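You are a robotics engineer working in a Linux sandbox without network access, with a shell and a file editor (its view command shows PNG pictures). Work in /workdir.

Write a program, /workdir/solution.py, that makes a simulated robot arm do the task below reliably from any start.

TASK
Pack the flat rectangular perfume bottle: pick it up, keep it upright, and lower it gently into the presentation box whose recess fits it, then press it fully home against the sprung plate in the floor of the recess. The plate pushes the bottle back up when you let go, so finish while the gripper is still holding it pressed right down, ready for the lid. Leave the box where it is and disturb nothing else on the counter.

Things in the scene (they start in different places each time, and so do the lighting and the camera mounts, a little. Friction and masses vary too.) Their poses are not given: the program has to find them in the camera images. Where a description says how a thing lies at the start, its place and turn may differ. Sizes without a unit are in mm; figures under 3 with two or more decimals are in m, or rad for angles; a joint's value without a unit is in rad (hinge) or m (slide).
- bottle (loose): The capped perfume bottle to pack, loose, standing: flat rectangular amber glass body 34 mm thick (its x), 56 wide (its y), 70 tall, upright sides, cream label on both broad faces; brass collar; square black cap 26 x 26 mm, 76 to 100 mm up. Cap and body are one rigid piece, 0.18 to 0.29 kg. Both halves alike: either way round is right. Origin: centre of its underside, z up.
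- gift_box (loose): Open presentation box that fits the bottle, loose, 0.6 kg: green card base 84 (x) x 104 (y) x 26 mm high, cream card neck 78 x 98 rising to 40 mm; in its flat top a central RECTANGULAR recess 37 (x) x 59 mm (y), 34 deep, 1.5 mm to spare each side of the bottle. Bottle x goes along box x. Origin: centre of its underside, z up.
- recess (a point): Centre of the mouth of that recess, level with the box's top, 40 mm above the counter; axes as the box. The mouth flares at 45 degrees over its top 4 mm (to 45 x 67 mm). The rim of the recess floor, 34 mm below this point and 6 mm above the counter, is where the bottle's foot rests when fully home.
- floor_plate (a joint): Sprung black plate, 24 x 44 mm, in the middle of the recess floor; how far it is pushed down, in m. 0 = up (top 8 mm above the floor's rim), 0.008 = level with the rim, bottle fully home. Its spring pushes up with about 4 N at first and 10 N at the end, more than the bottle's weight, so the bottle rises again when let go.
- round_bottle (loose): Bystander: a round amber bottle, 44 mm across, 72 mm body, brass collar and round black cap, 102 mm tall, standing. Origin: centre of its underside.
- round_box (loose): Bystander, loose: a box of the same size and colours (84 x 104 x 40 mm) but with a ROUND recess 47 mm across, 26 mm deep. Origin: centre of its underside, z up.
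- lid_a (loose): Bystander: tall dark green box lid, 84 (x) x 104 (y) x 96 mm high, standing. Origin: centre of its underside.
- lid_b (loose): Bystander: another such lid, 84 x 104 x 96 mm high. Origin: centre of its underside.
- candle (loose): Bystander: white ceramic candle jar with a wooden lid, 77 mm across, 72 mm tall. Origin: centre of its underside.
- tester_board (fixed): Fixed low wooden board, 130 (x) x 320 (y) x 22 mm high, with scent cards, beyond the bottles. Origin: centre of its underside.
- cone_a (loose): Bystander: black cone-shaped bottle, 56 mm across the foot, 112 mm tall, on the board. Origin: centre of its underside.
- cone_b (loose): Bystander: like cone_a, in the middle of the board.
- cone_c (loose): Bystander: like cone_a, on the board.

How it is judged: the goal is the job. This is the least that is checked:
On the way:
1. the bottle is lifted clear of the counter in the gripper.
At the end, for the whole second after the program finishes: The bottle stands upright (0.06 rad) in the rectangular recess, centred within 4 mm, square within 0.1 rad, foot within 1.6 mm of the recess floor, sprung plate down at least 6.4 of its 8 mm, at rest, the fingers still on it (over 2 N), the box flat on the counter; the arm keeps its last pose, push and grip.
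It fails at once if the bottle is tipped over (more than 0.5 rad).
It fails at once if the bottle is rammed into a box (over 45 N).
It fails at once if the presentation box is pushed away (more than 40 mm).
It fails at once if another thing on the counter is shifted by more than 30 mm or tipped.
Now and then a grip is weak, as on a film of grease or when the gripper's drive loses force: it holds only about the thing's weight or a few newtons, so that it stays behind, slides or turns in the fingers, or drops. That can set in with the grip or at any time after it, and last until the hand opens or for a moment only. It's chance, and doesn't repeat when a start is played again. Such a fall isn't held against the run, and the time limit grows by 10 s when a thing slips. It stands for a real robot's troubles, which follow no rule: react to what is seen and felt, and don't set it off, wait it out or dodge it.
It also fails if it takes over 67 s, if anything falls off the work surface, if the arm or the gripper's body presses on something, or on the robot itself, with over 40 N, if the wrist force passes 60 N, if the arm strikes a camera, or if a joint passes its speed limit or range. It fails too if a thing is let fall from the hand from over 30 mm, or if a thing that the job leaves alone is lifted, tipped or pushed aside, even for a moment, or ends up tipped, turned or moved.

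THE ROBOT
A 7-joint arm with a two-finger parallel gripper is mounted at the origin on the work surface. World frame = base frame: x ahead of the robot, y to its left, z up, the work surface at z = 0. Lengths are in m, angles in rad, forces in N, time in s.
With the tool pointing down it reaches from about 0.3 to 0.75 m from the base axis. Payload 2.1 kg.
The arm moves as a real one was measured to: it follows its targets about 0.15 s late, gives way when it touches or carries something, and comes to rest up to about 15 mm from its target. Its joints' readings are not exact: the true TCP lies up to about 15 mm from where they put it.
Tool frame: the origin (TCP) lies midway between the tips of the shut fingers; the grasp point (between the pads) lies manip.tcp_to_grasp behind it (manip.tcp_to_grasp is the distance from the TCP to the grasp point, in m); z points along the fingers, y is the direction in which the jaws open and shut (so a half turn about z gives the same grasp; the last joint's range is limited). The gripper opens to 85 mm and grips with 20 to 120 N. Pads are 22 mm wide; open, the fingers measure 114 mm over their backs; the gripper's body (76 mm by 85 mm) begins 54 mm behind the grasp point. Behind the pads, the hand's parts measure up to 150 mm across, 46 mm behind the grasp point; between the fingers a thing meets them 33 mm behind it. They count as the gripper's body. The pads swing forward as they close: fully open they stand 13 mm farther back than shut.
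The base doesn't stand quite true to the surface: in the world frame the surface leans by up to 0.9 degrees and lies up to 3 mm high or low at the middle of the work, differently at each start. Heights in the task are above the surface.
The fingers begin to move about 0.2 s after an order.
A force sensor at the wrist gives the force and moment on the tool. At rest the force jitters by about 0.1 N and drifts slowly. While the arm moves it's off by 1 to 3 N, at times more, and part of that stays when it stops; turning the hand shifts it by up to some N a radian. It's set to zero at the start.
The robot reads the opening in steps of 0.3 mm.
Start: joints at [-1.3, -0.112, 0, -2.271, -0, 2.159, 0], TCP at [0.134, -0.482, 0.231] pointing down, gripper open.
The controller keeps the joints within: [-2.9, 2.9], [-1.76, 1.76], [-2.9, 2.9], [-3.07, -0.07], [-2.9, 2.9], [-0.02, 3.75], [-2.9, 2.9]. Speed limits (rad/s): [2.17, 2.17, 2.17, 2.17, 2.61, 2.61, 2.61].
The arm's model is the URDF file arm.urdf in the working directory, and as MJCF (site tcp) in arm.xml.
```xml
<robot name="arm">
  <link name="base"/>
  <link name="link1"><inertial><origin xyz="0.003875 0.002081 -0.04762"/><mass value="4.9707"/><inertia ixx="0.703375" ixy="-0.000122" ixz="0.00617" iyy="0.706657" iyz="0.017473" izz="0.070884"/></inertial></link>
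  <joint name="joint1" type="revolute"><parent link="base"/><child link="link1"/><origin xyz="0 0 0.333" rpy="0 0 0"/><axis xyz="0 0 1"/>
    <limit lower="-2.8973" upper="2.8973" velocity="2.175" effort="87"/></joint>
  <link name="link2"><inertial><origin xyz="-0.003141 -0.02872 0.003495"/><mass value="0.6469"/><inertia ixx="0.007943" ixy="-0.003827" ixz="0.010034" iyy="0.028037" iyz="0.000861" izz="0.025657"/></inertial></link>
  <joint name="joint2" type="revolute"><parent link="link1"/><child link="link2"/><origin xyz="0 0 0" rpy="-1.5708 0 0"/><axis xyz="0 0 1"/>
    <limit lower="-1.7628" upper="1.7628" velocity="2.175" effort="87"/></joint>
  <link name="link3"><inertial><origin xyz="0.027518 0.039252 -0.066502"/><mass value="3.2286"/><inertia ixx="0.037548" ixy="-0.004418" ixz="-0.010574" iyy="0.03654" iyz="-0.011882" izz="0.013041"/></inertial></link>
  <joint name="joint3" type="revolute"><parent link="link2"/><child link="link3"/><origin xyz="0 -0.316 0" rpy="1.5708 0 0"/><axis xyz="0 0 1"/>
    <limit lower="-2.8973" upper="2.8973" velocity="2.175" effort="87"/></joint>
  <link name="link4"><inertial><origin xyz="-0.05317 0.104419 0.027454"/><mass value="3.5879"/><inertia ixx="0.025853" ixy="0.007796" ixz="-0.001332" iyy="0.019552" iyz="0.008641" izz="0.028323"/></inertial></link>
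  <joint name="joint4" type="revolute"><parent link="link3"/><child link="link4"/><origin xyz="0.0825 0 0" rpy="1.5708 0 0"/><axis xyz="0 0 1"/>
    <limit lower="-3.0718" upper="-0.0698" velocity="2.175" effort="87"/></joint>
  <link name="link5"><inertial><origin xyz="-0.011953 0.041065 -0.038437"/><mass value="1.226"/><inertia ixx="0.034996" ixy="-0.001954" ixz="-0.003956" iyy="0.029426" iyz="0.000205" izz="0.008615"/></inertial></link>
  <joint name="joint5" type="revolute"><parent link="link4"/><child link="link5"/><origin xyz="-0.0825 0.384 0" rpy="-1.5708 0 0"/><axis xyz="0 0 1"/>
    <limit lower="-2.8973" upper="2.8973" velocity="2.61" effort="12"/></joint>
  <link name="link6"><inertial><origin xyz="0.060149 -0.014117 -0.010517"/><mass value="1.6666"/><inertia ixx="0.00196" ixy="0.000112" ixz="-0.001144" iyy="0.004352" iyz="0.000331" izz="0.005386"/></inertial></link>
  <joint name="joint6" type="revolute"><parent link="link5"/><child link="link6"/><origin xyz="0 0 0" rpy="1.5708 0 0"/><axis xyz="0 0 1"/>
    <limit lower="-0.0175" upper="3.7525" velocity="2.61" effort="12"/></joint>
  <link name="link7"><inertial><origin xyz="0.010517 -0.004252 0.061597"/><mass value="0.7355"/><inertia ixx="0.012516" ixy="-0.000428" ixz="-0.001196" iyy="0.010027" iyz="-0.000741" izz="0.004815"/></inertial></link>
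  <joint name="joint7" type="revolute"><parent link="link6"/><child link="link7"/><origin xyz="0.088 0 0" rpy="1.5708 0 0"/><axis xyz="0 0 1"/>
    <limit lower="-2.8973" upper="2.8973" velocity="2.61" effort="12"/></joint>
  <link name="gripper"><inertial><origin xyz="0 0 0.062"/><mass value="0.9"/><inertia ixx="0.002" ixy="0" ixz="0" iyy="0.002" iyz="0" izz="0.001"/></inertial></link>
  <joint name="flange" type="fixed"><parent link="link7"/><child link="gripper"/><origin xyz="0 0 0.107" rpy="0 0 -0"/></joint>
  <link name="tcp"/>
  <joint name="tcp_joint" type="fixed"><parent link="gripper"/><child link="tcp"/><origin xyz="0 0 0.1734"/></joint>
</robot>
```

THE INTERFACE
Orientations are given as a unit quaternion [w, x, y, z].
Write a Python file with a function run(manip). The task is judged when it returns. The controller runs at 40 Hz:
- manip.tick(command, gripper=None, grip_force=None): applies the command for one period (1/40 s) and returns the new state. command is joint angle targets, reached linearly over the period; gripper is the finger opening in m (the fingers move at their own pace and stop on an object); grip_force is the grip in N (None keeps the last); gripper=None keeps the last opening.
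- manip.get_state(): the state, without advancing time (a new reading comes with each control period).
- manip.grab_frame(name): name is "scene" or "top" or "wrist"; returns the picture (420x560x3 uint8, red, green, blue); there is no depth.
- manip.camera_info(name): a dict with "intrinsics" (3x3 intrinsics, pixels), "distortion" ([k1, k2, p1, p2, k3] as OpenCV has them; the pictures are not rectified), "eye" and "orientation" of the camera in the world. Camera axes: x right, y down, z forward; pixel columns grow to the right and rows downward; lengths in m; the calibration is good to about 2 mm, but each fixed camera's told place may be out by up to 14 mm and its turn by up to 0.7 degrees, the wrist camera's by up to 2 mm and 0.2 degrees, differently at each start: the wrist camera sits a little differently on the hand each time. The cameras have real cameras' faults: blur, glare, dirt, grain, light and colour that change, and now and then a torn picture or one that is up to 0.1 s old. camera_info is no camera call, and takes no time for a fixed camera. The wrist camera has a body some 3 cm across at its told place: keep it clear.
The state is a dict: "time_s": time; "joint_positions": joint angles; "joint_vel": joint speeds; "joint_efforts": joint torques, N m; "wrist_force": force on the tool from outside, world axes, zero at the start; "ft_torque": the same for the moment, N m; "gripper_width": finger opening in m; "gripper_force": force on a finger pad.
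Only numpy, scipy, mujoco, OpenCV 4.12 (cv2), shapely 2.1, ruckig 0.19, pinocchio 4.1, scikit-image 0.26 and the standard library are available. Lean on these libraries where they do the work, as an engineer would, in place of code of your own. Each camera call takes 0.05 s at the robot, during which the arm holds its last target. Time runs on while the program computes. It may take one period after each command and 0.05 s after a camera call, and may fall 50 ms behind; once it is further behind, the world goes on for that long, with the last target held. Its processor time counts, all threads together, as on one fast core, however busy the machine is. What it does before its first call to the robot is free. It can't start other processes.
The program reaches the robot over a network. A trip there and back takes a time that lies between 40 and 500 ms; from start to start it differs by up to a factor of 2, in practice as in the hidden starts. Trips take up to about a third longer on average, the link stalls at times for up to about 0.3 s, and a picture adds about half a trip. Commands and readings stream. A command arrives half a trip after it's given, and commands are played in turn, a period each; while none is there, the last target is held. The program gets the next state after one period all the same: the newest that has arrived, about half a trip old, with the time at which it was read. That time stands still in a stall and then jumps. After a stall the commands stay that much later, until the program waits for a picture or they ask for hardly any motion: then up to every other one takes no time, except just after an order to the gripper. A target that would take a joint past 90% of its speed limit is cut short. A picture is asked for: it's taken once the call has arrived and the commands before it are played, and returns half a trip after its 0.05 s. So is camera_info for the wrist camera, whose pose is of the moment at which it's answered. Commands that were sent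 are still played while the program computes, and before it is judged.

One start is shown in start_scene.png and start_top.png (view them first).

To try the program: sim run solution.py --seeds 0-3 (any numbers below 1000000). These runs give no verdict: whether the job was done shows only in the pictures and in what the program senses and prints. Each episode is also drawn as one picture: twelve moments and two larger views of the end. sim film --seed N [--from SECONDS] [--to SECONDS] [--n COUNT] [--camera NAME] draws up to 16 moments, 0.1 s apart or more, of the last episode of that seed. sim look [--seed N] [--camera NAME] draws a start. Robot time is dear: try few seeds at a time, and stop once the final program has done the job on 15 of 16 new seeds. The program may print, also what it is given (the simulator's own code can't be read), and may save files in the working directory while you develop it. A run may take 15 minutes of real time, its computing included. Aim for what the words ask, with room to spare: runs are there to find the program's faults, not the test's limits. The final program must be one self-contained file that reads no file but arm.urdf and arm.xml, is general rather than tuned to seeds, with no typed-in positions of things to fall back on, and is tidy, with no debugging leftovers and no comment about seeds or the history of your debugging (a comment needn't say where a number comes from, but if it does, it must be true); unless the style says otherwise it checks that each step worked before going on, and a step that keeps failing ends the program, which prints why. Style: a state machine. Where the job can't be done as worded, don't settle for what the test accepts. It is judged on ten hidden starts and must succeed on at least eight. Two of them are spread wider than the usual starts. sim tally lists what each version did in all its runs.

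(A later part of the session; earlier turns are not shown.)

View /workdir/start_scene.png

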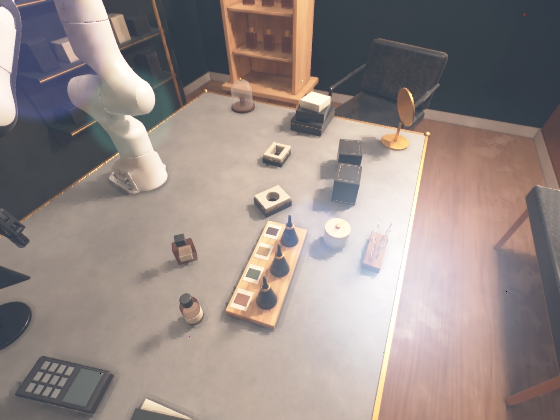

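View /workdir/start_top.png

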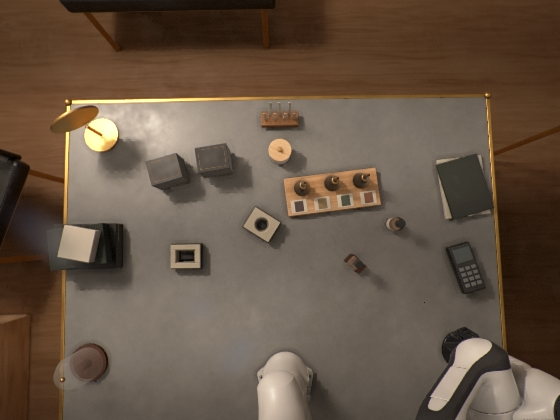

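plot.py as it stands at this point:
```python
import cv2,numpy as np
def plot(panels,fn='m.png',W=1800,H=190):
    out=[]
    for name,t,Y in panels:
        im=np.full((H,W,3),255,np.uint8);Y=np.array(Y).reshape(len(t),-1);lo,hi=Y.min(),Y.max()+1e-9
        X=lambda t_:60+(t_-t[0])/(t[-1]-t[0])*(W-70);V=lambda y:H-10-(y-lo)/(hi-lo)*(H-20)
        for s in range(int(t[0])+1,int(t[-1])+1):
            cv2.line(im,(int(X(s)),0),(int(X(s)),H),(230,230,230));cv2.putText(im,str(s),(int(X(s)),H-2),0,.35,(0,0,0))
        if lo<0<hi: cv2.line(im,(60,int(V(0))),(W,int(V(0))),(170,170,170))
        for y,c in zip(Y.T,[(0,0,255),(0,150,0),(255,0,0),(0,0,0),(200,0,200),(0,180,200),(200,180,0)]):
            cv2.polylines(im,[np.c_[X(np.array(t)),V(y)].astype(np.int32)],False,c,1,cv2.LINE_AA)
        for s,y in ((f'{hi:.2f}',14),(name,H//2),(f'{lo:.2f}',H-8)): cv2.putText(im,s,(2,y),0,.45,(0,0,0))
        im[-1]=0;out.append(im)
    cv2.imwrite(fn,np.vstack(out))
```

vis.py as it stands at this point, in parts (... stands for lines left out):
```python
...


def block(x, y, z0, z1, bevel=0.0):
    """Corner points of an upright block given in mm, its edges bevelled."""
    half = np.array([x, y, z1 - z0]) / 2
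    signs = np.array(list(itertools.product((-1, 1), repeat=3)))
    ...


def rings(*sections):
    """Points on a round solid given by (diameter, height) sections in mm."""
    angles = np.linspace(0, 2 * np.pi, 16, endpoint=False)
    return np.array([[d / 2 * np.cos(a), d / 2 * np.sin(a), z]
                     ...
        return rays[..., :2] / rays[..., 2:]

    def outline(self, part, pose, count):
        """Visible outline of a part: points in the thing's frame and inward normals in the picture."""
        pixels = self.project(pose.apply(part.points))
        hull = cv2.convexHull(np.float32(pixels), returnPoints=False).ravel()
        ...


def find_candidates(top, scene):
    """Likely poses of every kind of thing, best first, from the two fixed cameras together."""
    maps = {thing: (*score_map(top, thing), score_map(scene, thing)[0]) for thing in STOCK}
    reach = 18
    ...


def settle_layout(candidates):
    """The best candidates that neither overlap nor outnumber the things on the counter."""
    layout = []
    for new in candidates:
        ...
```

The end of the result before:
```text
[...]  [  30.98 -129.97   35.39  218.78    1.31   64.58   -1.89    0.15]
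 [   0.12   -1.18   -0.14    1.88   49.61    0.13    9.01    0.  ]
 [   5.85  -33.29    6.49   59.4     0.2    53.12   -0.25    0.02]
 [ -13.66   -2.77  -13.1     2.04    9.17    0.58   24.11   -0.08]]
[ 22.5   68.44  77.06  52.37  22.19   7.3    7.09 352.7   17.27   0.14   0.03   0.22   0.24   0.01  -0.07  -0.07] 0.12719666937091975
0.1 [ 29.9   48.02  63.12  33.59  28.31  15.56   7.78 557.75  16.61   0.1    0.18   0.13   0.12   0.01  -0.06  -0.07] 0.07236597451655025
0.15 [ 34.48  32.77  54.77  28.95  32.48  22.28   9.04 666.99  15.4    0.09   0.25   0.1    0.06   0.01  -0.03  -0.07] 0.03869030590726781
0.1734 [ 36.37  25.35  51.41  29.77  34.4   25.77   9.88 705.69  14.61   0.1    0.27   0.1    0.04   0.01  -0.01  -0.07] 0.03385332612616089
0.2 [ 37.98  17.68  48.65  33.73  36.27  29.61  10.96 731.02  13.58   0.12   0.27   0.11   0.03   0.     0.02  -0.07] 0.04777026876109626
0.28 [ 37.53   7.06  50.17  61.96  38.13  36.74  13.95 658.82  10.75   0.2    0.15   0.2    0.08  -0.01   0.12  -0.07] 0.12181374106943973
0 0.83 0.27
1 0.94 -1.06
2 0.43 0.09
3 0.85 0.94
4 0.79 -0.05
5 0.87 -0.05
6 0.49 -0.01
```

```bash
cd /workdir; cat > solution.py <<'E'
"""Pack the flat perfume bottle into its presentation box and hold it pressed home.

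The fixed cameras give the rough layout. The wrist camera measures the box, the bottle and the
bottle's seat in the hand by fitting their outlines. The bottle is held by its cap, carried low
round the other things, lowered into the recess and pressed down by force. See Packer for the states.
"""
import itertools
from collections import Counter, deque
from dataclasses import dataclass

import cv2
import mujoco
import numpy as np
from scipy import ndimage
from scipy.interpolate import interp1d
from scipy.optimize import least_squares
from scipy.spatial.transform import Rotation
from skimage.feature import peak_local_max
from skimage.graph import route_through_array

cv2.setNumThreads(1)

MM = 1e-3
DT = 1 / 40
UP = np.array([0.0, 0.0, 1.0])


# ---------------------------------------------------------------- geometry

@dataclass
class Pose:
    p: np.ndarray
    R: np.ndarray

    def __matmul__(self, other):
        return Pose(self.p + self.R @ other.p, self.R @ other.R)

    def inverse(self):
        return Pose(-self.R.T @ self.p, self.R.T)

    def apply(self, points):
        return points @ self.R.T + self.p

    def raised(self, height):
        return Pose(self.p + height * UP, self.R)

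    def at_height(self, height):
        return self.raised(height - self.p[2])

    @property
    def yaw(self):
        return np.arctan2(self.R[1, 0], self.R[0, 0])

    @property
    def bearing(self):
        return np.arctan2(self.p[1], self.p[0])

    @property
    def tilt(self):
        return np.arccos(np.clip(self.R[2, 2], -1, 1))


def turn(vector):
    return cv2.Rodrigues(np.asarray(vector, float))[0]


def rotvec(matrix):
    return Rotation.from_matrix(matrix).as_rotvec()


def above(height):
    return Pose(height * UP, np.eye(3))


def wrap(angle):
    return (angle + np.pi) % (2 * np.pi) - np.pi


def flat_distance(a, b):
    return np.linalg.norm(a[..., :2] - b[..., :2], axis=-1)


def block(x, y, z0, z1, bevel=0.0):
    """Corner points of an upright block given in mm, its edges bevelled."""
    half = np.array([x, y, z1 - z0]) / 2
    signs = np.array(list(itertools.product((-1, 1), repeat=3)))
    points = np.vstack([signs * (half - bevel * (1 - axis)) for axis in np.eye(3)])
    return np.unique(points + UP * (z0 + z1) / 2, axis=0) * MM


def rings(*sections):
    """Points on a round solid given by (diameter, height) sections in mm."""
    angles = np.linspace(0, 2 * np.pi, 16, endpoint=False)
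    return np.array([[d / 2 * np.cos(a), d / 2 * np.sin(a), z] for d, z in sections for a in angles]) * MM


# ---------------------------------------------------------------- the things

@dataclass(eq=False)
class Part:
    """A convex part whose inside shows more of a colour cue than its surroundings."""
    points: np.ndarray
    cue: str
    hidden_by: np.ndarray = None
    within: np.ndarray = None


@dataclass(eq=False)
class Thing:
    parts: list
    turns: int          # yaws to try over a half turn
    radius: float
    height: float


@dataclass(eq=False)
class Sighting:
    thing: Thing
    pose: Pose
    score: float


CUES = {"dark": (-0.2, -0.5, -0.3), "light": (0.5, 0.5, 0.0), "warm": (2.0, -1.0, -1.0)}

CAP = block(26, 26, 76, 100, 1.0)
BODY = block(34, 56, 0, 70, 1.5)
NECK = block(78, 98, 26, 40)
THROAT = block(37, 59, 36, 36)
FLOOR = block(37, 59, 6, 6)
ROUND_CAP = rings((26, 78), (26, 102))
BOX_SHELL = [Part(block(78, 98, 40, 40), "light"), Part(block(84, 104, 0, 26), "dark", NECK)]

BOTTLE = Thing([Part(CAP, "dark"), Part(BODY, "dark", CAP), Part(BODY, "warm", CAP)], 12, 0.033, 0.100)
GIFT_BOX = Thing(BOX_SHELL + [Part(block(45, 67, 40, 40), "dark"), Part(FLOOR, "dark", within=THROAT),
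                              Part(THROAT, "dark", within=FLOOR)], 18, 0.067, 0.040)
ROUND_BOTTLE = Thing([Part(ROUND_CAP, "dark"), Part(rings((44, 0), (44, 70)), "warm", ROUND_CAP)], 1, 0.022, 0.102)
ROUND_BOX = Thing(BOX_SHELL + [Part(rings((50, 40)), "dark")], 18, 0.067, 0.040)
LID = Thing([Part(block(84, 104, 0, 96), "dark")], 14, 0.067, 0.096)
CANDLE = Thing([Part(rings((77, 70)), "warm")], 1, 0.039, 0.085)
CONE = Thing([Part(rings((56, 22), (18, 100)), "dark")], 1, 0.028, 0.134)
STOCK = {BOTTLE: 1, GIFT_BOX: 1, ROUND_BOTTLE: 1, ROUND_BOX: 1, LID: 2, CANDLE: 1, CONE: 3}
LOOKALIKE = {BOTTLE: ROUND_BOTTLE, GIFT_BOX: ROUND_BOX}

CAP_WIDTH = 0.026
PLATE_TOP = 0.014       # heights of the bottle's foot over the box's underside
HOME = 0.006

CELL = 0.004
GRID = np.stack(np.meshgrid(0.25 + CELL * np.arange(150), CELL * np.arange(-125, 125), 0.0, indexing="ij"), -1)[:, :, 0]


# ---------------------------------------------------------------- vision

class View:
    """A picture, freed of distortion, with its camera, its edges and the solids that block its sight."""

    def __init__(self, image, info, camera, zoom=1.0, blinds=()):
        self.source = image, info, camera
        self.camera, self.blinds = camera, list(blinds)
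        intrinsics = np.array(info["intrinsics"], float)
        self.K = np.diag([zoom, zoom, 1.0]) @ intrinsics
        self.size = np.int32(np.array(image.shape[1::-1]) * zoom)
        maps = cv2.initUndistortRectifyMap(intrinsics, np.array(info["distortion"], float), None,
                                           self.K, self.size.tolist(), cv2.CV_32FC1)
        image = np.float32(image) if zoom >= 1 else cv2.GaussianBlur(np.float32(image), None, 0.5 / zoom)
        self.image = cv2.remap(image, *maps, cv2.INTER_CUBIC, borderMode=cv2.BORDER_REPLICATE)
        logs = np.log(np.maximum(self.image, 0) + 40)
        self.direction = {}
        for cue, weights in CUES.items():
            sigma = 1.2 * max(zoom, 1) if cue == "warm" else 0.6 + 0.4 * max(zoom, 1)
            plane = cv2.GaussianBlur(cv2.transform(logs, np.float32([weights])), None, sigma)
            gx, gy = (cv2.Sobel(plane, -1, dx, 1 - dx, scale=max(zoom, 1) / 8) for dx in (1, 0))
            norm = np.sqrt(gx * gx + gy * gy + np.float32(0.04 ** 2))
            self.direction[cue] = gx / norm, gy / norm

    def halved(self):
        return View(*self.source, 0.5, self.blinds)

    def rays(self, points):
        return (points - self.camera.p) @ self.camera.R @ self.K.T

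    def project(self, points):
        rays = self.rays(points)
        return rays[..., :2] / rays[..., 2:]

    def inset(self, points, solid):
        """How many pixels each point lies inside the outline of a convex solid."""
        hull = cv2.convexHull(np.float32(self.project(solid)))
        return np.array([cv2.pointPolygonTest(hull, tuple(pixel), True) for pixel in self.project(points)])

    def outline(self, part, pose, count, blinds=()):
        """Visible outline of a part: points in the thing's frame and inward normals in the picture."""
        pixels = self.project(pose.apply(part.points))
        hull = cv2.convexHull(np.float32(pixels), returnPoints=False).ravel()
        after = np.roll(hull, -1)
        sides = pixels[after] - pixels[hull]
        lengths = np.linalg.norm(sides, axis=1)
        ends = np.cumsum(lengths)
        along = (np.arange(count) + 0.5) * ends[-1] / count
        side = np.searchsorted(ends, along)
        share = ((ends[side] - along) / lengths[side])[:, None]
        points = part.points[hull[side]] * share + part.points[after[side]] * (1 - share)
        normals = sides[side] @ [[0, 1], [-1, 0]] / lengths[side, None]
        placed, seen = pose.apply(points), np.ones(count, bool)
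        if part.hidden_by is not None:
            seen &= self.inset(placed, pose.apply(part.hidden_by)) < -0.5
        if part.within is not None:
            seen &= self.inset(placed, pose.apply(part.within)) > 0
        for solid in blinds:
            seen &= self.inset(placed, solid) < -4
        return points[seen], normals[seen]

    def scores(self, thing, places, R, count=24, blinds=()):
        """How well the thing's outlines match the picture at each of some nearby places; 1 is perfect."""
        middle = Pose(places.mean(0), R)
        origins = np.float32(self.rays(places).T)[:, None, :]
        total, used = np.zeros(len(places), np.float32), 0
        for part in thing.parts:
            points, normals = self.outline(part, middle, count, blinds)
            u, v, w = origins + np.float32(self.K @ self.camera.R.T @ R @ points.T)[:, :, None]
            index = np.int32(v / w + 0.5) * self.size[0] + np.int32(u / w + 0.5)
            for normal, plane in zip(np.float32(normals.T), self.direction[part.cue]):
                total += normal @ plane.take(index, mode="clip")
            used += len(points)
        return total / max(used, count / 2)

    def sweep(self, thing, places, turns):
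        """Best score, and the yaw that gives it, of the thing standing at each place of a grid."""
        yaws = np.arange(turns) * np.pi / turns
        table = np.array([self.scores(thing, places.reshape(-1, 3), turn(yaw * UP)) for yaw in yaws])
        return table.max(0).reshape(places.shape[:-1]), yaws[table.argmax(0)].reshape(places.shape[:-1])

    def edges(self, part, pose, reach):
        """Edges within reach pixels of a part's outline: model points, normals, pixels and weights."""
        points, normals = self.outline(part, pose, 80, self.blinds)
        pixels = self.project(pose.apply(points))
        if not len(points):
            return points, normals, pixels, np.zeros(0)
        steps = np.arange(-reach - 2, reach + 2.01, 0.125)
        profile = 0
        for aside in (-1, 0, 1):
            starts = pixels + aside * normals @ [[0, 1], [-1, 0]]
            lines = np.float32(starts[:, None] + steps[:, None] * normals[:, None])
            colours = cv2.remap(self.image, lines, None, cv2.INTER_LINEAR, borderMode=cv2.BORDER_REPLICATE)
            profile = profile + colours @ CUES[part.cue] / 3
        slope = 8 * ndimage.gaussian_filter1d(profile, 5, order=1, mode="nearest")
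        peaks = (slope == ndimage.maximum_filter1d(slope, 3)) & (np.abs(steps) <= reach)
        merit = np.maximum(slope, 0) * peaks * np.exp(-(steps / reach) ** 2)
        strength = merit.max(1)
        return points, normals, pixels + steps[merit.argmax(1), None] * normals, strength / np.hypot(strength, 6)

    def fit(self, thing, guess, doubt, reaches=(6, 4, 3, 2, 2)):
        """Pull a thing's outlines onto the picture's edges.

        doubt is how far the guess may be off: along and about the world's x, y and z.
        """
        def moved(x):
            return Pose(guess.p + x[:3] * doubt[:3], turn(x[3:] * doubt[3:]) @ guess.R)

        def misfit(x, points, normals, pixels, weights):
            gaps = np.sum((self.project(moved(x).apply(points)) - pixels) * normals, axis=1)
            return np.r_[weights * gaps, x]

        x = np.zeros(6)
        for reach in reaches:
            found = [self.edges(part, moved(x), reach) for part in thing.parts if part.cue != "warm"]
            *edges, weights = (np.concatenate(column) for column in zip(*found))
            for scale in (reach, reach / 2, reach / 3):
                trust = weights / np.hypot(1, misfit(x, *edges, 1)[:-6] / scale)
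                x = least_squares(misfit, x, args=(*edges, trust), method="lm", ftol=1e-3).x
        pose = moved(x)
        return Sighting(thing, pose, float(self.scores(thing, pose.p[None], pose.R, 80, self.blinds)[0]))

    def search(self, thing, near, spread, heights):
        """The best fit of a thing standing within spread of a place, at about one of some heights."""
        coarse, starts = self.halved(), []
        steps = np.arange(-spread, spread, 0.0025)
        for height in heights:
            places = np.stack(np.meshgrid(near[0] + steps, near[1] + steps, height), -1)[:, :, 0]
            score, yaw = coarse.sweep(thing, places, 2 * thing.turns - 1)
            starts += [Sighting(thing, Pose(places[i, j], turn(yaw[i, j] * UP)), score[i, j])
                       for i, j in peak_local_max(score, min_distance=3, num_peaks=2, exclude_border=False)]
        fits = [self.fit(thing, start.pose, STANDING) for start in ranked(starts)[:3]]
        return ranked(fits + [Sighting(thing, Pose(near, np.eye(3)), 0.0)])[0]


STANDING = np.array([0.02, 0.02, 0.015, 0.015, 0.015, 0.2])


def ranked(sightings):
    return sorted(sightings, key=lambda sighting: -sighting.score)


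def score_map(view, thing):
    """Match score and yaw of a thing for every cell of the counter's grid."""
    score, yaw = np.zeros((2, *GRID.shape[:2]))
    for i, j in itertools.product(range(0, GRID.shape[0], 50), range(0, GRID.shape[1], 50)):
        tile = np.s_[i:i + 50, j:j + 50]
        score[tile], yaw[tile] = view.sweep(thing, GRID[tile], thing.turns)
    return score, yaw


def find_candidates(top, scene):
    """Likely poses of every kind of thing, best first, from the two fixed cameras together."""
    maps = {thing: (*score_map(top, thing), score_map(scene, thing)[0]) for thing in STOCK}
    # Neither camera is placed quite as told, so slide one's maps onto the other's.
    reach, agreement = 18, 0
    for overhead, _, aslant in maps.values():
        a, b = (np.float32(np.maximum(score - 0.5, 0) ** 2) for score in (overhead, aslant))
        agreement = agreement + cv2.matchTemplate(np.pad(a, reach), b, cv2.TM_CCORR)
    offset = np.array(ndimage.maximum_position(ndimage.gaussian_filter(agreement, 2))) - reach
    found = []
    for thing, (overhead, yaw, aslant) in maps.items():
        support = ndimage.maximum_filter(ndimage.shift(aslant, offset, order=0), 15)
        peaks = peak_local_max(overhead, min_distance=8, exclude_border=False)
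        found += ranked(Sighting(thing, Pose(GRID[i, j], turn(yaw[i, j] * UP)), (overhead[i, j] + support[i, j]) / 2)
                        for i, j in peaks)[:6]
    return ranked(found)


def choose_layout(candidates):
    """The best candidates that neither overlap nor outnumber the things on the counter."""
    layout = []
    for new in candidates:
        taken = any(flat_distance(new.pose.p, old.pose.p) < 0.6 * (new.thing.radius + old.thing.radius)
                    for old in layout)
        if not taken and sum(old.thing is new.thing for old in layout) < STOCK[new.thing]:
            layout.append(new)
    return layout


# ---------------------------------------------------------------- the route

def room(places, sighting):
    """Gap between the bottle at some places and another thing."""
    return flat_distance(places, sighting.pose.p) - sighting.thing.radius - BOTTLE.radius


def bare_counter(places, others):
    """Gap between the bottle and anything on the counter; the cones mark where their board lies."""
    return np.min([room(places, other) - 0.075 * (other.thing is CONE) for other in others], axis=0)


def plan_route(start, goal, others):
    """A smooth way, over bare counter where there is some, and the height of what it must pass over."""
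    cost = 1 + 30 * np.clip(1 - bare_counter(GRID, others) / 0.04, 0, 1) ** 2
    cost += 100 * (np.linalg.norm(GRID, axis=-1) < 0.32)
    tall = [other for other in others if other.thing.height > GIFT_BOX.height]
    for other in tall:
        cost += 60 * np.clip(1 - room(GRID, other) / 0.06, 0, 2) ** 2
    ends = [np.unravel_index(flat_distance(GRID, end).argmin(), cost.shape) for end in (start, goal)]
    cells, _ = route_through_array(cost, *ends)
    route = np.array([start, *(GRID[cell] for cell in cells[1:-1]), goal])[:, :2]
    padded = np.pad(route, ((40, 40), (0, 0)), mode="reflect", reflect_type="odd")
    route = ndimage.gaussian_filter1d(padded, 7, axis=0)[40:-40]
    hurdle = GIFT_BOX.height
    for other in tall:
        gaps = room(route, other)
        unsure = other.thing is ROUND_BOTTLE and other.score < 0.62
        if unsure or gaps.min() < np.clip(min(gaps[0], gaps[-1]) - 0.003, 0.008, 0.03):
            hurdle = max(hurdle, other.thing.height + 0.005)
    return route, hurdle


# ---------------------------------------------------------------- the arm

class Dropped(Exception):
    """The fingers have lost the bottle."""


class Failed(Exception):
    """The job can't go on."""


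class Arm:
    """Moves the tool along references, making up for the arm's softness and dry friction."""

    JOINT_SPRING = np.diag([40.0, 30, 50, 25, 35, 25, 10])
    FLANGE_SPRING = np.diag([750.0, 750, 750, 15, 15, 15])
    FRICTION = np.array([0.75, 0.75, 0.5, 0.85, 0.8, 0.87, 0.48])
    IDLE_TORQUE = np.array([0.0, -1.1, -0.1, 0.85, 0.0, -0.05, 0.05])

    def __init__(self, manip):
        self.manip = manip
        self.model = mujoco.MjModel.from_xml_path("arm.xml")
        self.data = mujoco.MjData(self.model)
        self.state = manip.get_state()
        self.readings = deque([self.state], 20)
        self.q_ref = np.array(self.state["joint_positions"])
        self.trail = deque([self.q_ref], 20)
        self.reference = self.tool
        self.integral = np.zeros(7)
        self.push = 0.0             # downward force to exert, N; negative bears a load
        self.yielding = False       # in contact: correct the tool's turn but not its place
        self.holding = False
        self.opening = self.grip_force = None

    def forward(self, q):
        self.data.qpos[:] = q
        mujoco.mj_kinematics(self.model, self.data)
        return Pose(self.data.site_xpos[0].copy(), self.data.site_xmat[0].reshape(3, 3).copy())

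    def jacobians(self):
        """Jacobians of the TCP and the flange at the joint angles last given to forward()."""
        mujoco.mj_comPos(self.model, self.data)
        tcp, flange = np.zeros((2, 6, 7))
        mujoco.mj_jacSite(self.model, self.data, tcp[:3], tcp[3:], 0)
        mujoco.mj_jacBody(self.model, self.data, flange[:3], flange[3:], self.model.body("gripper").id)
        return tcp, flange

    def inverse(self, pose, q):
        """Joint angles near q for a nearby pose, with the upper arm untwisted."""
        for _ in range(2):
            now = self.forward(q)
            rows = np.vstack([self.jacobians()[0], np.eye(7)[2]])
            q = q + np.linalg.solve(rows, np.r_[pose.p - now.p, rotvec(pose.R @ now.R.T), -q[2]])
        low, high = self.model.jnt_range.T
        if np.any(q < low + 0.05) or np.any(q > high - 0.05):
            raise Failed("a pose lies beyond the arm's reach")
        return q

    @property
    def tool(self):
        return self.forward(self.state["joint_positions"])

    def mean(self, key, count=8):
        return np.mean([state[key] for state in list(self.readings)[-count:]], axis=0)

    def step(self, pose):
        """One control period towards a pose of the tool."""
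        q_ref = self.inverse(pose, self.q_ref)
        tcp, flange = self.jacobians()
        spring = self.JOINT_SPRING + flange.T @ self.FLANGE_SPRING @ flange
        speed = (q_ref - self.q_ref) / DT
        self.q_ref, self.reference = q_ref, pose
        self.trail.append(q_ref)
        # The readings come late by an unknown time, so compare them with the nearest recent reference.
        errors = np.array(self.trail) - self.state["joint_positions"]
        error = errors[np.einsum("ij,jk,ik->i", errors, spring, errors).argmin()]
        if self.yielding:
            error = error - np.linalg.pinv(tcp)[:, :3] @ tcp[:3] @ error
        if np.abs(self.trail[0] - q_ref).max() < 0.05:
            gain = self.JOINT_SPRING if self.yielding else spring
            self.integral = np.clip(self.integral + 1.2 * DT * np.clip(gain @ error, -0.6, 0.6), -1.5, 1.5)
        drag = 0.75 * self.FRICTION * np.clip(np.clip(speed / 0.01, -2, 2) + np.clip(error / 0.002, -2, 2), -1, 1)
        torque = self.IDLE_TORQUE + self.integral + drag - self.push * tcp[2]
        self.state = self.manip.tick(q_ref + np.linalg.solve(spring, torque), self.opening, self.grip_force)
        self.opening = self.grip_force = None
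        self.readings.append(self.state)
        if self.holding and self.state["gripper_width"] < CAP_WIDTH - 0.005:
            self.holding = False
            raise Dropped

    def wait(self, seconds, until=None):
        """Hold the reference; True if until() came true in that time."""
        for _ in range(round(seconds / DT)):
            self.step(self.reference)
            if until and until():
                return True
        return False

    def follow(self, path, seconds, until=None):
        """Run smoothly along path(0..1); True if until() cut that short."""
        count = int(seconds / DT) + 1
        for share in np.arange(1, count + 1) / count:
            self.step(path((1 - np.cos(np.pi * share)) / 2))
            if until and until():
                return True
        return False

    def move(self, goal, speed=0.35, until=None):
        """Go to a pose, swinging round the base and not across it."""
        start = self.reference
        swing = goal.bearing - start.bearing
        end = Pose(np.zeros(3), turn(-swing * UP)) @ goal
        twist = wrap(goal.yaw - goal.bearing) - wrap(start.yaw - start.bearing)
        lean = rotvec(turn(-twist * UP) @ end.R @ start.R.T)
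        length = np.linalg.norm(goal.p - start.p)

        def path(share):
            return Pose(turn(share * swing * UP) @ (start.p + share * (end.p - start.p)),
                        turn(share * (swing + twist) * UP) @ turn(share * lean) @ start.R)

        seconds = max(length / speed, 2.2 * np.sqrt(length), abs(twist), abs(swing) / 0.8, 0.25)
        return self.follow(path, seconds, until)

    def settle(self, tolerance=0.001, patience=1.5):
        """Wait until the tool rests at the reference, or patience runs out."""
        def there():
            off = self.reference.inverse() @ self.tool
            still = np.abs(self.mean("joint_vel", 5)).max() < 0.012
            return still and np.linalg.norm(off.p) < tolerance and np.linalg.norm(rotvec(off.R)) < 8 * tolerance

        self.wait(0.2)
        return self.wait(patience, there)

    def grip(self, opening, force=None):
        self.opening, self.grip_force = opening, force

    def hand_solids(self):
        """Rough shapes of the fingers and the palm, in the tool's frame."""
        half = self.state["gripper_width"] / 2
        tip = -13 * (half / 0.0425) ** 2
        solids = [block(76, 85, -110, -70)]
        for side in (-1, 1):
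            solids.append(block(24, 12, tip - 38, tip) + [0, side * (half + 0.005), 0])
            solids.append(np.vstack([block(30, 20, tip - 24, tip - 24) + [0, side * (half + 0.010), 0],
                                     block(42, 75, -70, -70) + [0, side * 0.0375, 0]]))
        return solids


# ---------------------------------------------------------------- the job

GRASP = Pose(0.077 * UP, np.array([[0.0, 1, 0], [1, 0, 0], [0, 0, -1]]))    # the tool in the bottle's frame
OPENING = 0.056
GRIP_FORCE = 70.0
PRESS_FORCE = 18.0      # well over the spring's 10 N, well under what harms the box
LOOK_HEIGHT = 0.175     # of the TCP: clear of the tallest thing
CLEARANCE = 0.014       # under the carried bottle
GOOD_MATCH = 0.5
MAX_VISITS = 5


def wrist_turn(pose):
    """How far the hand is turned on the arm when it grasps a thing at this pose."""
    return wrap((pose @ GRASP).yaw - pose.bearing)


def handiest(pose, preferred_turn):
    """Of a thing's two ways round, the one that is handier for the wrist."""
    ways = [pose, pose @ Pose(np.zeros(3), turn(np.pi * UP))]
    return min(ways, key=lambda way: abs(wrist_turn(way) - preferred_turn) + 9 * (abs(wrist_turn(way)) > 2.4))


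def told_pose(info):
    return Pose(np.array(info["eye"]), Rotation.from_quat(np.roll(info["orientation"], -1)).as_matrix())


class Packer:
    """The state machine. Each state is a method that returns the next one, or None when the job is done.

    survey > find_box > find_bottle > grasp > lift > carry > align > insert > press
    A bad grip leads through set_down and let_go, and a drop through let_go, back to find_bottle.
    """

    def __init__(self, manip):
        self.manip = manip
        self.arm = Arm(manip)
        self.wrist_info = manip.camera_info("wrist")
        self.mount = self.arm.tool.inverse() @ told_pose(self.wrist_info)
        self.candidates = []
        self.anchors = {}           # thing: (place by the fixed cameras, place by the wrist camera)
        self.box = None
        self.bottle = None          # where it last stood
        self.held = None            # its pose in the tool's frame
        self.counter_z = None
        self.empty_force = None     # vertical wrist force with nothing in the hand
        self.weight = 0.0
        self.trouble = "none"

    def run(self):
        state, visits = self.survey, Counter()
        try:
            while state:
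                visits[state] += 1
                if visits[state] > MAX_VISITS:
                    raise Failed(f"{state.__name__} was tried {MAX_VISITS} times; last trouble: {self.trouble}")
                try:
                    state = state()
                except Dropped:
                    state = self.setback("the bottle slipped out of the fingers", self.let_go)
        except Failed as reason:
            self.say(f"FAILED: {reason}")

    # ---- states

    def survey(self):
        views = []
        for name in ("top", "scene"):
            info = self.manip.camera_info(name)
            views.append(View(self.manip.grab_frame(name), info, told_pose(info), zoom=2))
        self.candidates = find_candidates(*views)
        if not {BOTTLE, GIFT_BOX} <= {seen.thing for seen in choose_layout(self.candidates) if seen.score > 0.4}:
            return self.setback("the fixed cameras don't show the bottle and the box", self.survey)
        self.arm.grip(OPENING)
        return self.find_box

    def find_box(self):
        self.box = self.identify(GIFT_BOX, 0.0)
        if self.box is None:
            return self.setback("no box with a rectangular recess here", self.find_box)
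        return self.find_bottle

    def find_bottle(self):
        found = self.identify(BOTTLE, wrist_turn(self.box)) if self.bottle is None else self.find_again()
        if found is None:
            return self.setback("no flat bottle stands here", self.find_bottle)
        self.bottle = found
        if self.counter_z is None:
            self.counter_z = found.p[2]
        return self.grasp

    def grasp(self):
        arm = self.arm
        arm.move(self.bottle @ above(0.04) @ GRASP)
        arm.settle(0.003)
        seen = self.look().fit(BOTTLE, self.bottle, STANDING, (10, 6, 4, 3, 2, 2))
        if seen.score < GOOD_MATCH or np.linalg.norm(seen.pose.p - self.bottle.p) > 0.015:
            return self.setback("a closer look doesn't confirm the bottle's place", self.find_bottle)
        self.bottle = seen.pose
        free = arm.mean("wrist_force")[2]
        if arm.move(self.bottle @ GRASP, 0.045, lambda: arm.mean("wrist_force", 3)[2] - free > 6):
            return self.setback("the fingers met something on the way down", self.let_go)
        arm.settle()
        self.empty_force = arm.mean("wrist_force")[2]
        arm.yielding = True
        arm.grip(0.0, GRIP_FORCE)
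        arm.wait(2.0, lambda: arm.mean("gripper_width") < CAP_WIDTH + 0.002)
        arm.wait(0.15)
        if abs(arm.state["gripper_width"] - CAP_WIDTH) > 0.003:
            return self.setback("the fingers didn't shut on the cap", self.let_go)
        self.held = arm.tool.inverse() @ self.bottle
        arm.holding = True
        return self.press if self.in_recess(self.bottle) else self.lift

    def lift(self):
        arm = self.arm
        arm.yielding, arm.push = False, -2.3
        arm.move(arm.reference.raised(0.015))
        arm.settle(0.003)
        slid = self.check_seat(self.look())
        arm.wait(0.2)
        self.weight = self.empty_force - arm.mean("wrist_force")[2]
        if slid or self.weight < 1.0 or self.grip_is_weak():
            return self.setback("the bottle didn't come up firmly with the hand", self.set_down)
        self.say(f"lifted, weight {self.weight:.1f} N")
        return self.carry

    def carry(self):
        arm = self.arm
        start, goal = arm.reference @ self.held, self.box @ above(GIFT_BOX.height + CLEARANCE)
        route, hurdle = plan_route(start.p, goal.p, self.bystanders())
        height = max(self.counter_z, self.box.p[2]) + hurdle + CLEARANCE
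        lengths = np.r_[0, np.cumsum(flat_distance(route[1:], route[:-1]) + 1e-9)]
        place = interp1d(lengths / lengths[-1], route, axis=0)
        twist = wrist_turn(goal) - wrist_turn(start) + goal.bearing - start.bearing

        def path(share):
            return Pose(np.r_[place(share), height], turn(share * twist * UP) @ start.R) @ self.held.inverse()

        def must_stop():
            return self.grip_is_weak() and self.over_bare_counter()

        self.say(f"carrying {lengths[-1]:.2f} m at {height / MM:.0f} mm")
        seconds = max(lengths[-1] / 0.17, 3 * np.sqrt(lengths[-1]), abs(wrist_turn(goal) - wrist_turn(start)))
        if arm.move(path(0.0), until=must_stop) or arm.wait(0.15) or arm.follow(path, seconds, must_stop):
            return self.setback("the grip has lost its force", self.set_down)
        return self.align

    def align(self):
        arm = self.arm
        for _ in range(4):
            arm.move(self.tool_over_box(GIFT_BOX.height + CLEARANCE), 0.08)
            arm.settle()
            view = self.look()
            if self.check_seat(view):
                self.say("the bottle has shifted in the fingers")
            bottle = arm.tool @ self.held
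            view.blinds += [bottle.apply(BODY), bottle.apply(CAP)]
            seen = view.fit(GIFT_BOX, self.box, np.array([0.005, 0.005, 0.002, 0.003, 0.003, 0.03]), (8, 5, 3, 2, 2))
            if seen.score < 0.35:
                continue
            self.box = seen.pose
            off = self.box.inverse() @ bottle
            self.say(f"over the recess: off by {off.p[0] / MM:.1f}, {off.p[1] / MM:.1f} mm, {off.yaw:.3f} rad")
            if np.abs(off.p[:2]).max() < 0.002 and abs(off.yaw) < 0.03:
                return self.insert
        return self.setback("the bottle isn't seen lined up with the recess", self.align)

    def insert(self):
        arm = self.arm

        def touched():
            return self.support(4) > 4.0

        if not arm.move(self.tool_over_box(0.030), 0.018, touched):
            arm.yielding = True
            arm.move(self.tool_over_box(PLATE_TOP), 0.018, touched)
        arm.wait(0.5)
        if not self.in_recess(arm.tool @ self.held):
            arm.yielding = False
            return self.setback("the bottle caught on the mouth of the recess", self.align)
        return self.press

    def press(self):
        arm = self.arm
        arm.yielding = True
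        arm.move(arm.reference.raised(self.tool_over_box(HOME).p[2] - arm.reference.p[2]), 0.015)
        if not self.press_with(0.75 * PRESS_FORCE):
            return self.setback("the push doesn't build up", self.set_down)
        before = self.foot_height()
        firm = self.press_with(PRESS_FORCE)
        give = before - self.foot_height()
        self.check_seat(self.look())
        arm.wait(0.25)
        off = self.box.inverse() @ arm.tool @ self.held
        self.say(f"pressing with {self.support():.1f} N: the last rise in force moved it {give / MM:.1f} mm, foot "
                 f"{(off.p[2] - HOME) / MM:.1f} mm over the floor, off by {off.p[0] / MM:.1f}, {off.p[1] / MM:.1f} mm, "
                 f"tilt {off.tilt:.3f} rad, grip {arm.mean('gripper_force'):.0f} N")
        if off.p[2] > HOME + 0.005 or off.tilt > 0.05 or self.grip_is_weak():
            return self.setback("the bottle isn't held square and home", self.set_down)
        if not firm or give > 0.001 or self.support() < 0.75 * PRESS_FORCE:
            return self.setback("the bottle is still giving way", self.press)
        self.say("done: the bottle is held pressed home")
        return None

    def set_down(self):
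        """Let the counter, or the plate, take the bottle's weight."""
        arm = self.arm
        bottle = arm.reference @ self.held
        if self.in_recess(bottle):
            while arm.push > 0:
                arm.push -= 20 * DT
                arm.wait(DT)
            arm.move(arm.reference.raised(self.box.p[2] + PLATE_TOP - bottle.p[2]), 0.02)
        else:
            arm.wait(0.3)
            arm.move(arm.reference.raised(self.counter_z - 0.004 - bottle.p[2]), 0.035, lambda: self.support(4) > 5)
        arm.wait(0.3)
        return self.let_go

    def let_go(self):
        arm = self.arm
        arm.holding, arm.push = False, 0.0
        if self.held is not None:
            self.bottle, self.held = arm.tool @ self.held, None
        arm.grip(OPENING)
        if not arm.wait(2.0, lambda: arm.state["gripper_width"] > OPENING - 0.004):
            return self.setback("the hand doesn't open", self.let_go)
        arm.yielding = False
        arm.move(arm.reference.at_height(max(arm.reference.p[2], LOOK_HEIGHT)))
        return self.find_bottle

    # ---- sensing and helpers

    def say(self, text):
        print(f"[{self.arm.state['time_s']:5.1f} s] {text}")

    def setback(self, trouble, state):
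        self.trouble = trouble
        self.say(f"{trouble}; next: {state.__name__}")
        return state

    def look(self):
        image = self.manip.grab_frame("wrist")
        self.arm.state = self.manip.get_state()
        tool = self.arm.tool
        return View(image, self.wrist_info, tool @ self.mount, blinds=map(tool.apply, self.arm.hand_solids()))

    def look_down_on(self, pose, height=LOOK_HEIGHT):
        self.arm.move((Pose(pose.p, turn(pose.yaw * UP)) @ GRASP).at_height(height))
        self.arm.settle(0.006)
        return self.look()

    def identify(self, thing, preferred_turn):
        """Check the likeliest candidate for a thing from close by; its pose, or None if it is something else."""
        options = [seen for seen in choose_layout(self.candidates) + self.candidates if seen.thing is thing]
        if not options:
            raise Failed(f"there is nowhere left to look; last trouble: {self.trouble}")
        rough = options[0]
        pose = handiest(rough.pose, preferred_turn)
        for height in (LOOK_HEIGHT, LOOK_HEIGHT + 0.06):
            view = self.look_down_on(pose, height)
            seen = view.search(thing, pose.p, 0.05, (-0.008, 0.008))
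            rival = view.search(LOOKALIKE[thing], seen.pose.p, 0.015, (seen.pose.p[2],))
            self.say(f"match {seen.score:.2f} (its round twin {rival.score:.2f}) at {np.round(seen.pose.p, 3)}")
            if seen.score > max(GOOD_MATCH, rival.score):
                self.anchors[thing] = rough.pose.p, seen.pose.p
                rough.score = 1.0
                self.candidates = ranked(self.candidates)
                return handiest(seen.pose, wrist_turn(pose))
        self.candidates.remove(rough)
        return None

    def find_again(self):
        """Find the bottle near where it left the hand: on the counter, in a recess or on top of something."""
        for height, spread in ((LOOK_HEIGHT, 0.05), (LOOK_HEIGHT + 0.08, 0.12)):
            view = self.look_down_on(self.bottle, height)
            seen = view.search(BOTTLE, self.bottle.p, spread, self.counter_z + np.array([0, PLATE_TOP, 0.036]))
            rival = view.search(ROUND_BOTTLE, seen.pose.p, 0.02, (self.counter_z,))
            if seen.score > max(GOOD_MATCH + 0.1, rival.score):
                return handiest(seen.pose, wrist_turn(self.bottle))
        return None

    def bystanders(self):
        """The other things, their places corrected by what the wrist camera measured nearby."""
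        rough, exact = np.array(list(self.anchors.values())).transpose(1, 0, 2)
        others = []
        for seen in choose_layout(self.candidates):
            if seen.thing not in self.anchors:
                shift = np.average(exact - rough, axis=0, weights=flat_distance(rough, seen.pose.p) ** -2)
                others.append(Sighting(seen.thing, Pose(seen.pose.p + shift, seen.pose.R), seen.score))
        return others

    def over_bare_counter(self):
        return bare_counter(self.arm.reference.p, self.bystanders() + [Sighting(GIFT_BOX, self.box, 1.0)]) > 0.012

    def check_seat(self, view):
        """Measure the bottle's pose in the hand anew; True if it has slid or turned there."""
        tool = self.arm.tool
        expected = tool @ self.held
        doubt = np.array([0.004, 0.004, 0.003, 0.04, 0.04, 0.03])
        seen = view.fit(BOTTLE, expected, doubt)
        if seen.score < 0.7:
            seen = ranked([seen] + [view.fit(BOTTLE, expected.raised(-drop), 2 * doubt, (10, 6, 4, 2, 2))
                                    for drop in (-0.006, 0.008, 0.016)])[0]
        if seen.score < 0.35:
            return False
        self.held = tool.inverse() @ seen.pose
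        change = expected.inverse() @ seen.pose
        return np.linalg.norm(change.p) > 0.005 or change.tilt > 0.06

    def grip_is_weak(self):
        return self.arm.mean("gripper_force", 4) < 0.2 * GRIP_FORCE

    def support(self, count=8):
        """Upward force on the held bottle from whatever it rests on."""
        return self.arm.mean("wrist_force", count)[2] - self.empty_force + self.weight

    def tool_over_box(self, foot_height):
        return self.box @ above(foot_height) @ self.held.inverse()

    def foot_height(self):
        return (self.box.inverse() @ self.arm.tool @ self.held).p[2]

    def in_recess(self, bottle):
        x, y, z = (self.box.inverse() @ bottle).p
        return np.hypot(x, y) < 0.008 and z < PLATE_TOP + 0.010

    def press_with(self, force):
        """Raise the push gently until the box bears this force and the bottle rests; True if it came to that."""
        arm, heights = self.arm, deque(maxlen=12)
        for _ in range(round(4.0 / DT)):
            lack = force - self.support(4)
            arm.push = min(arm.push + np.clip(1.5 * lack, -10, 10) * DT, PRESS_FORCE + 8)
            arm.wait(DT)
            heights.append(self.foot_height())
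            if abs(lack) < 1.0 and len(heights) == heights.maxlen and np.ptp(heights) < 0.0003:
                return True
        return False


def run(manip):
    Packer(manip).run()
E
cat > fake.py <<'E'
from solution import *
from plot import plot
class Fake:
    def __init__(s,seed,delay):
        r=np.random.default_rng(seed);s.m=m=mujoco.MjModel.from_xml_path('arm.xml');m.opt.gravity[:]=0;m.opt.timestep=.001;m.opt.noslip_iterations=3
        m.dof_frictionloss[:]=Arm.FRICTION*r.uniform(.75,1.25,7);s.b=Arm.IDLE_TORQUE+r.normal(0,1,7)*[.1,.4,.1,.3,.05,.05,.03]
        s.d=mujoco.MjData(m);s.d.qpos[:]=[-1.3,-.112,0,-2.271,0,2.159,0];s.Q=deque([s.d.qpos.copy()]*delay);s.c=s.Q[0];s.log=[]
    def get_state(s): return dict(time_s=s.d.time,joint_positions=s.d.qpos.copy(),joint_vel=s.d.qvel+np.random.normal(0,.003,7),gripper_width=.08)
    def tick(s,c,g,f):
        s.Q.append(c);c=s.Q.popleft();m,d=s.m,s.d;J=np.zeros((6,7))
        for i in range(25):
            mujoco.mj_step1(m,d);mujoco.mj_jacBody(m,d,J[:3],J[3:],8)
            d.qfrc_applied[:]=(Arm.JOINT_SPRING+J.T@Arm.FLANGE_SPRING@J)@(s.c+(c-s.c)*i/25-d.qpos)-(np.diag([4,6,5,5,3,2,1])+J.T@np.diag([37]*3+[2]*3)@J)@d.qvel-s.b
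            mujoco.mj_step2(m,d)
        s.c=c;a=s.arm;s.log.append(np.r_[d.time,(a.tool.p-a.reference.p)*1e3,1e3*rotvec(a.tool.R@a.reference.R.T)]);return s.get_state()
P=[]
for seed,delay in ((0,5),(1,8),(2,10),(3,16)):
    f=Fake(seed,delay);a=f.arm=Arm(f);B=Pose(np.array([.45+.03*seed,.2,0]),turn(-UP))@GRASP
    a.move(B.raised(.1));a.settle(.006);a.move(B.raised(.04));a.settle(.003);a.move(B,.045);t=f.d.time;print(a.settle(),f.d.time-t);a.wait(2)
    B.p=B.p+[.002,-.002,0];a.move(B);t=f.d.time;print(a.settle(),f.d.time-t);a.move(B.raised(-.024),.018);a.wait(2)
    L=np.array(f.log);P+=[('p',L[:,0],L[:,1:4].clip(-5,5)),('r',L[:,0],L[:,4:].clip(-20,20))]
plot(P)
E
python3 fake.py
```

View /workdir/m.png

```text
True 0.4500000000001503
True 0.2500000000000835
True 0.4000000000001336
True 0.29999999999996607
True 0.6250000000002087
True 0.349999999999806
True 0.7750000000002588
True 1.1749999999993488
```

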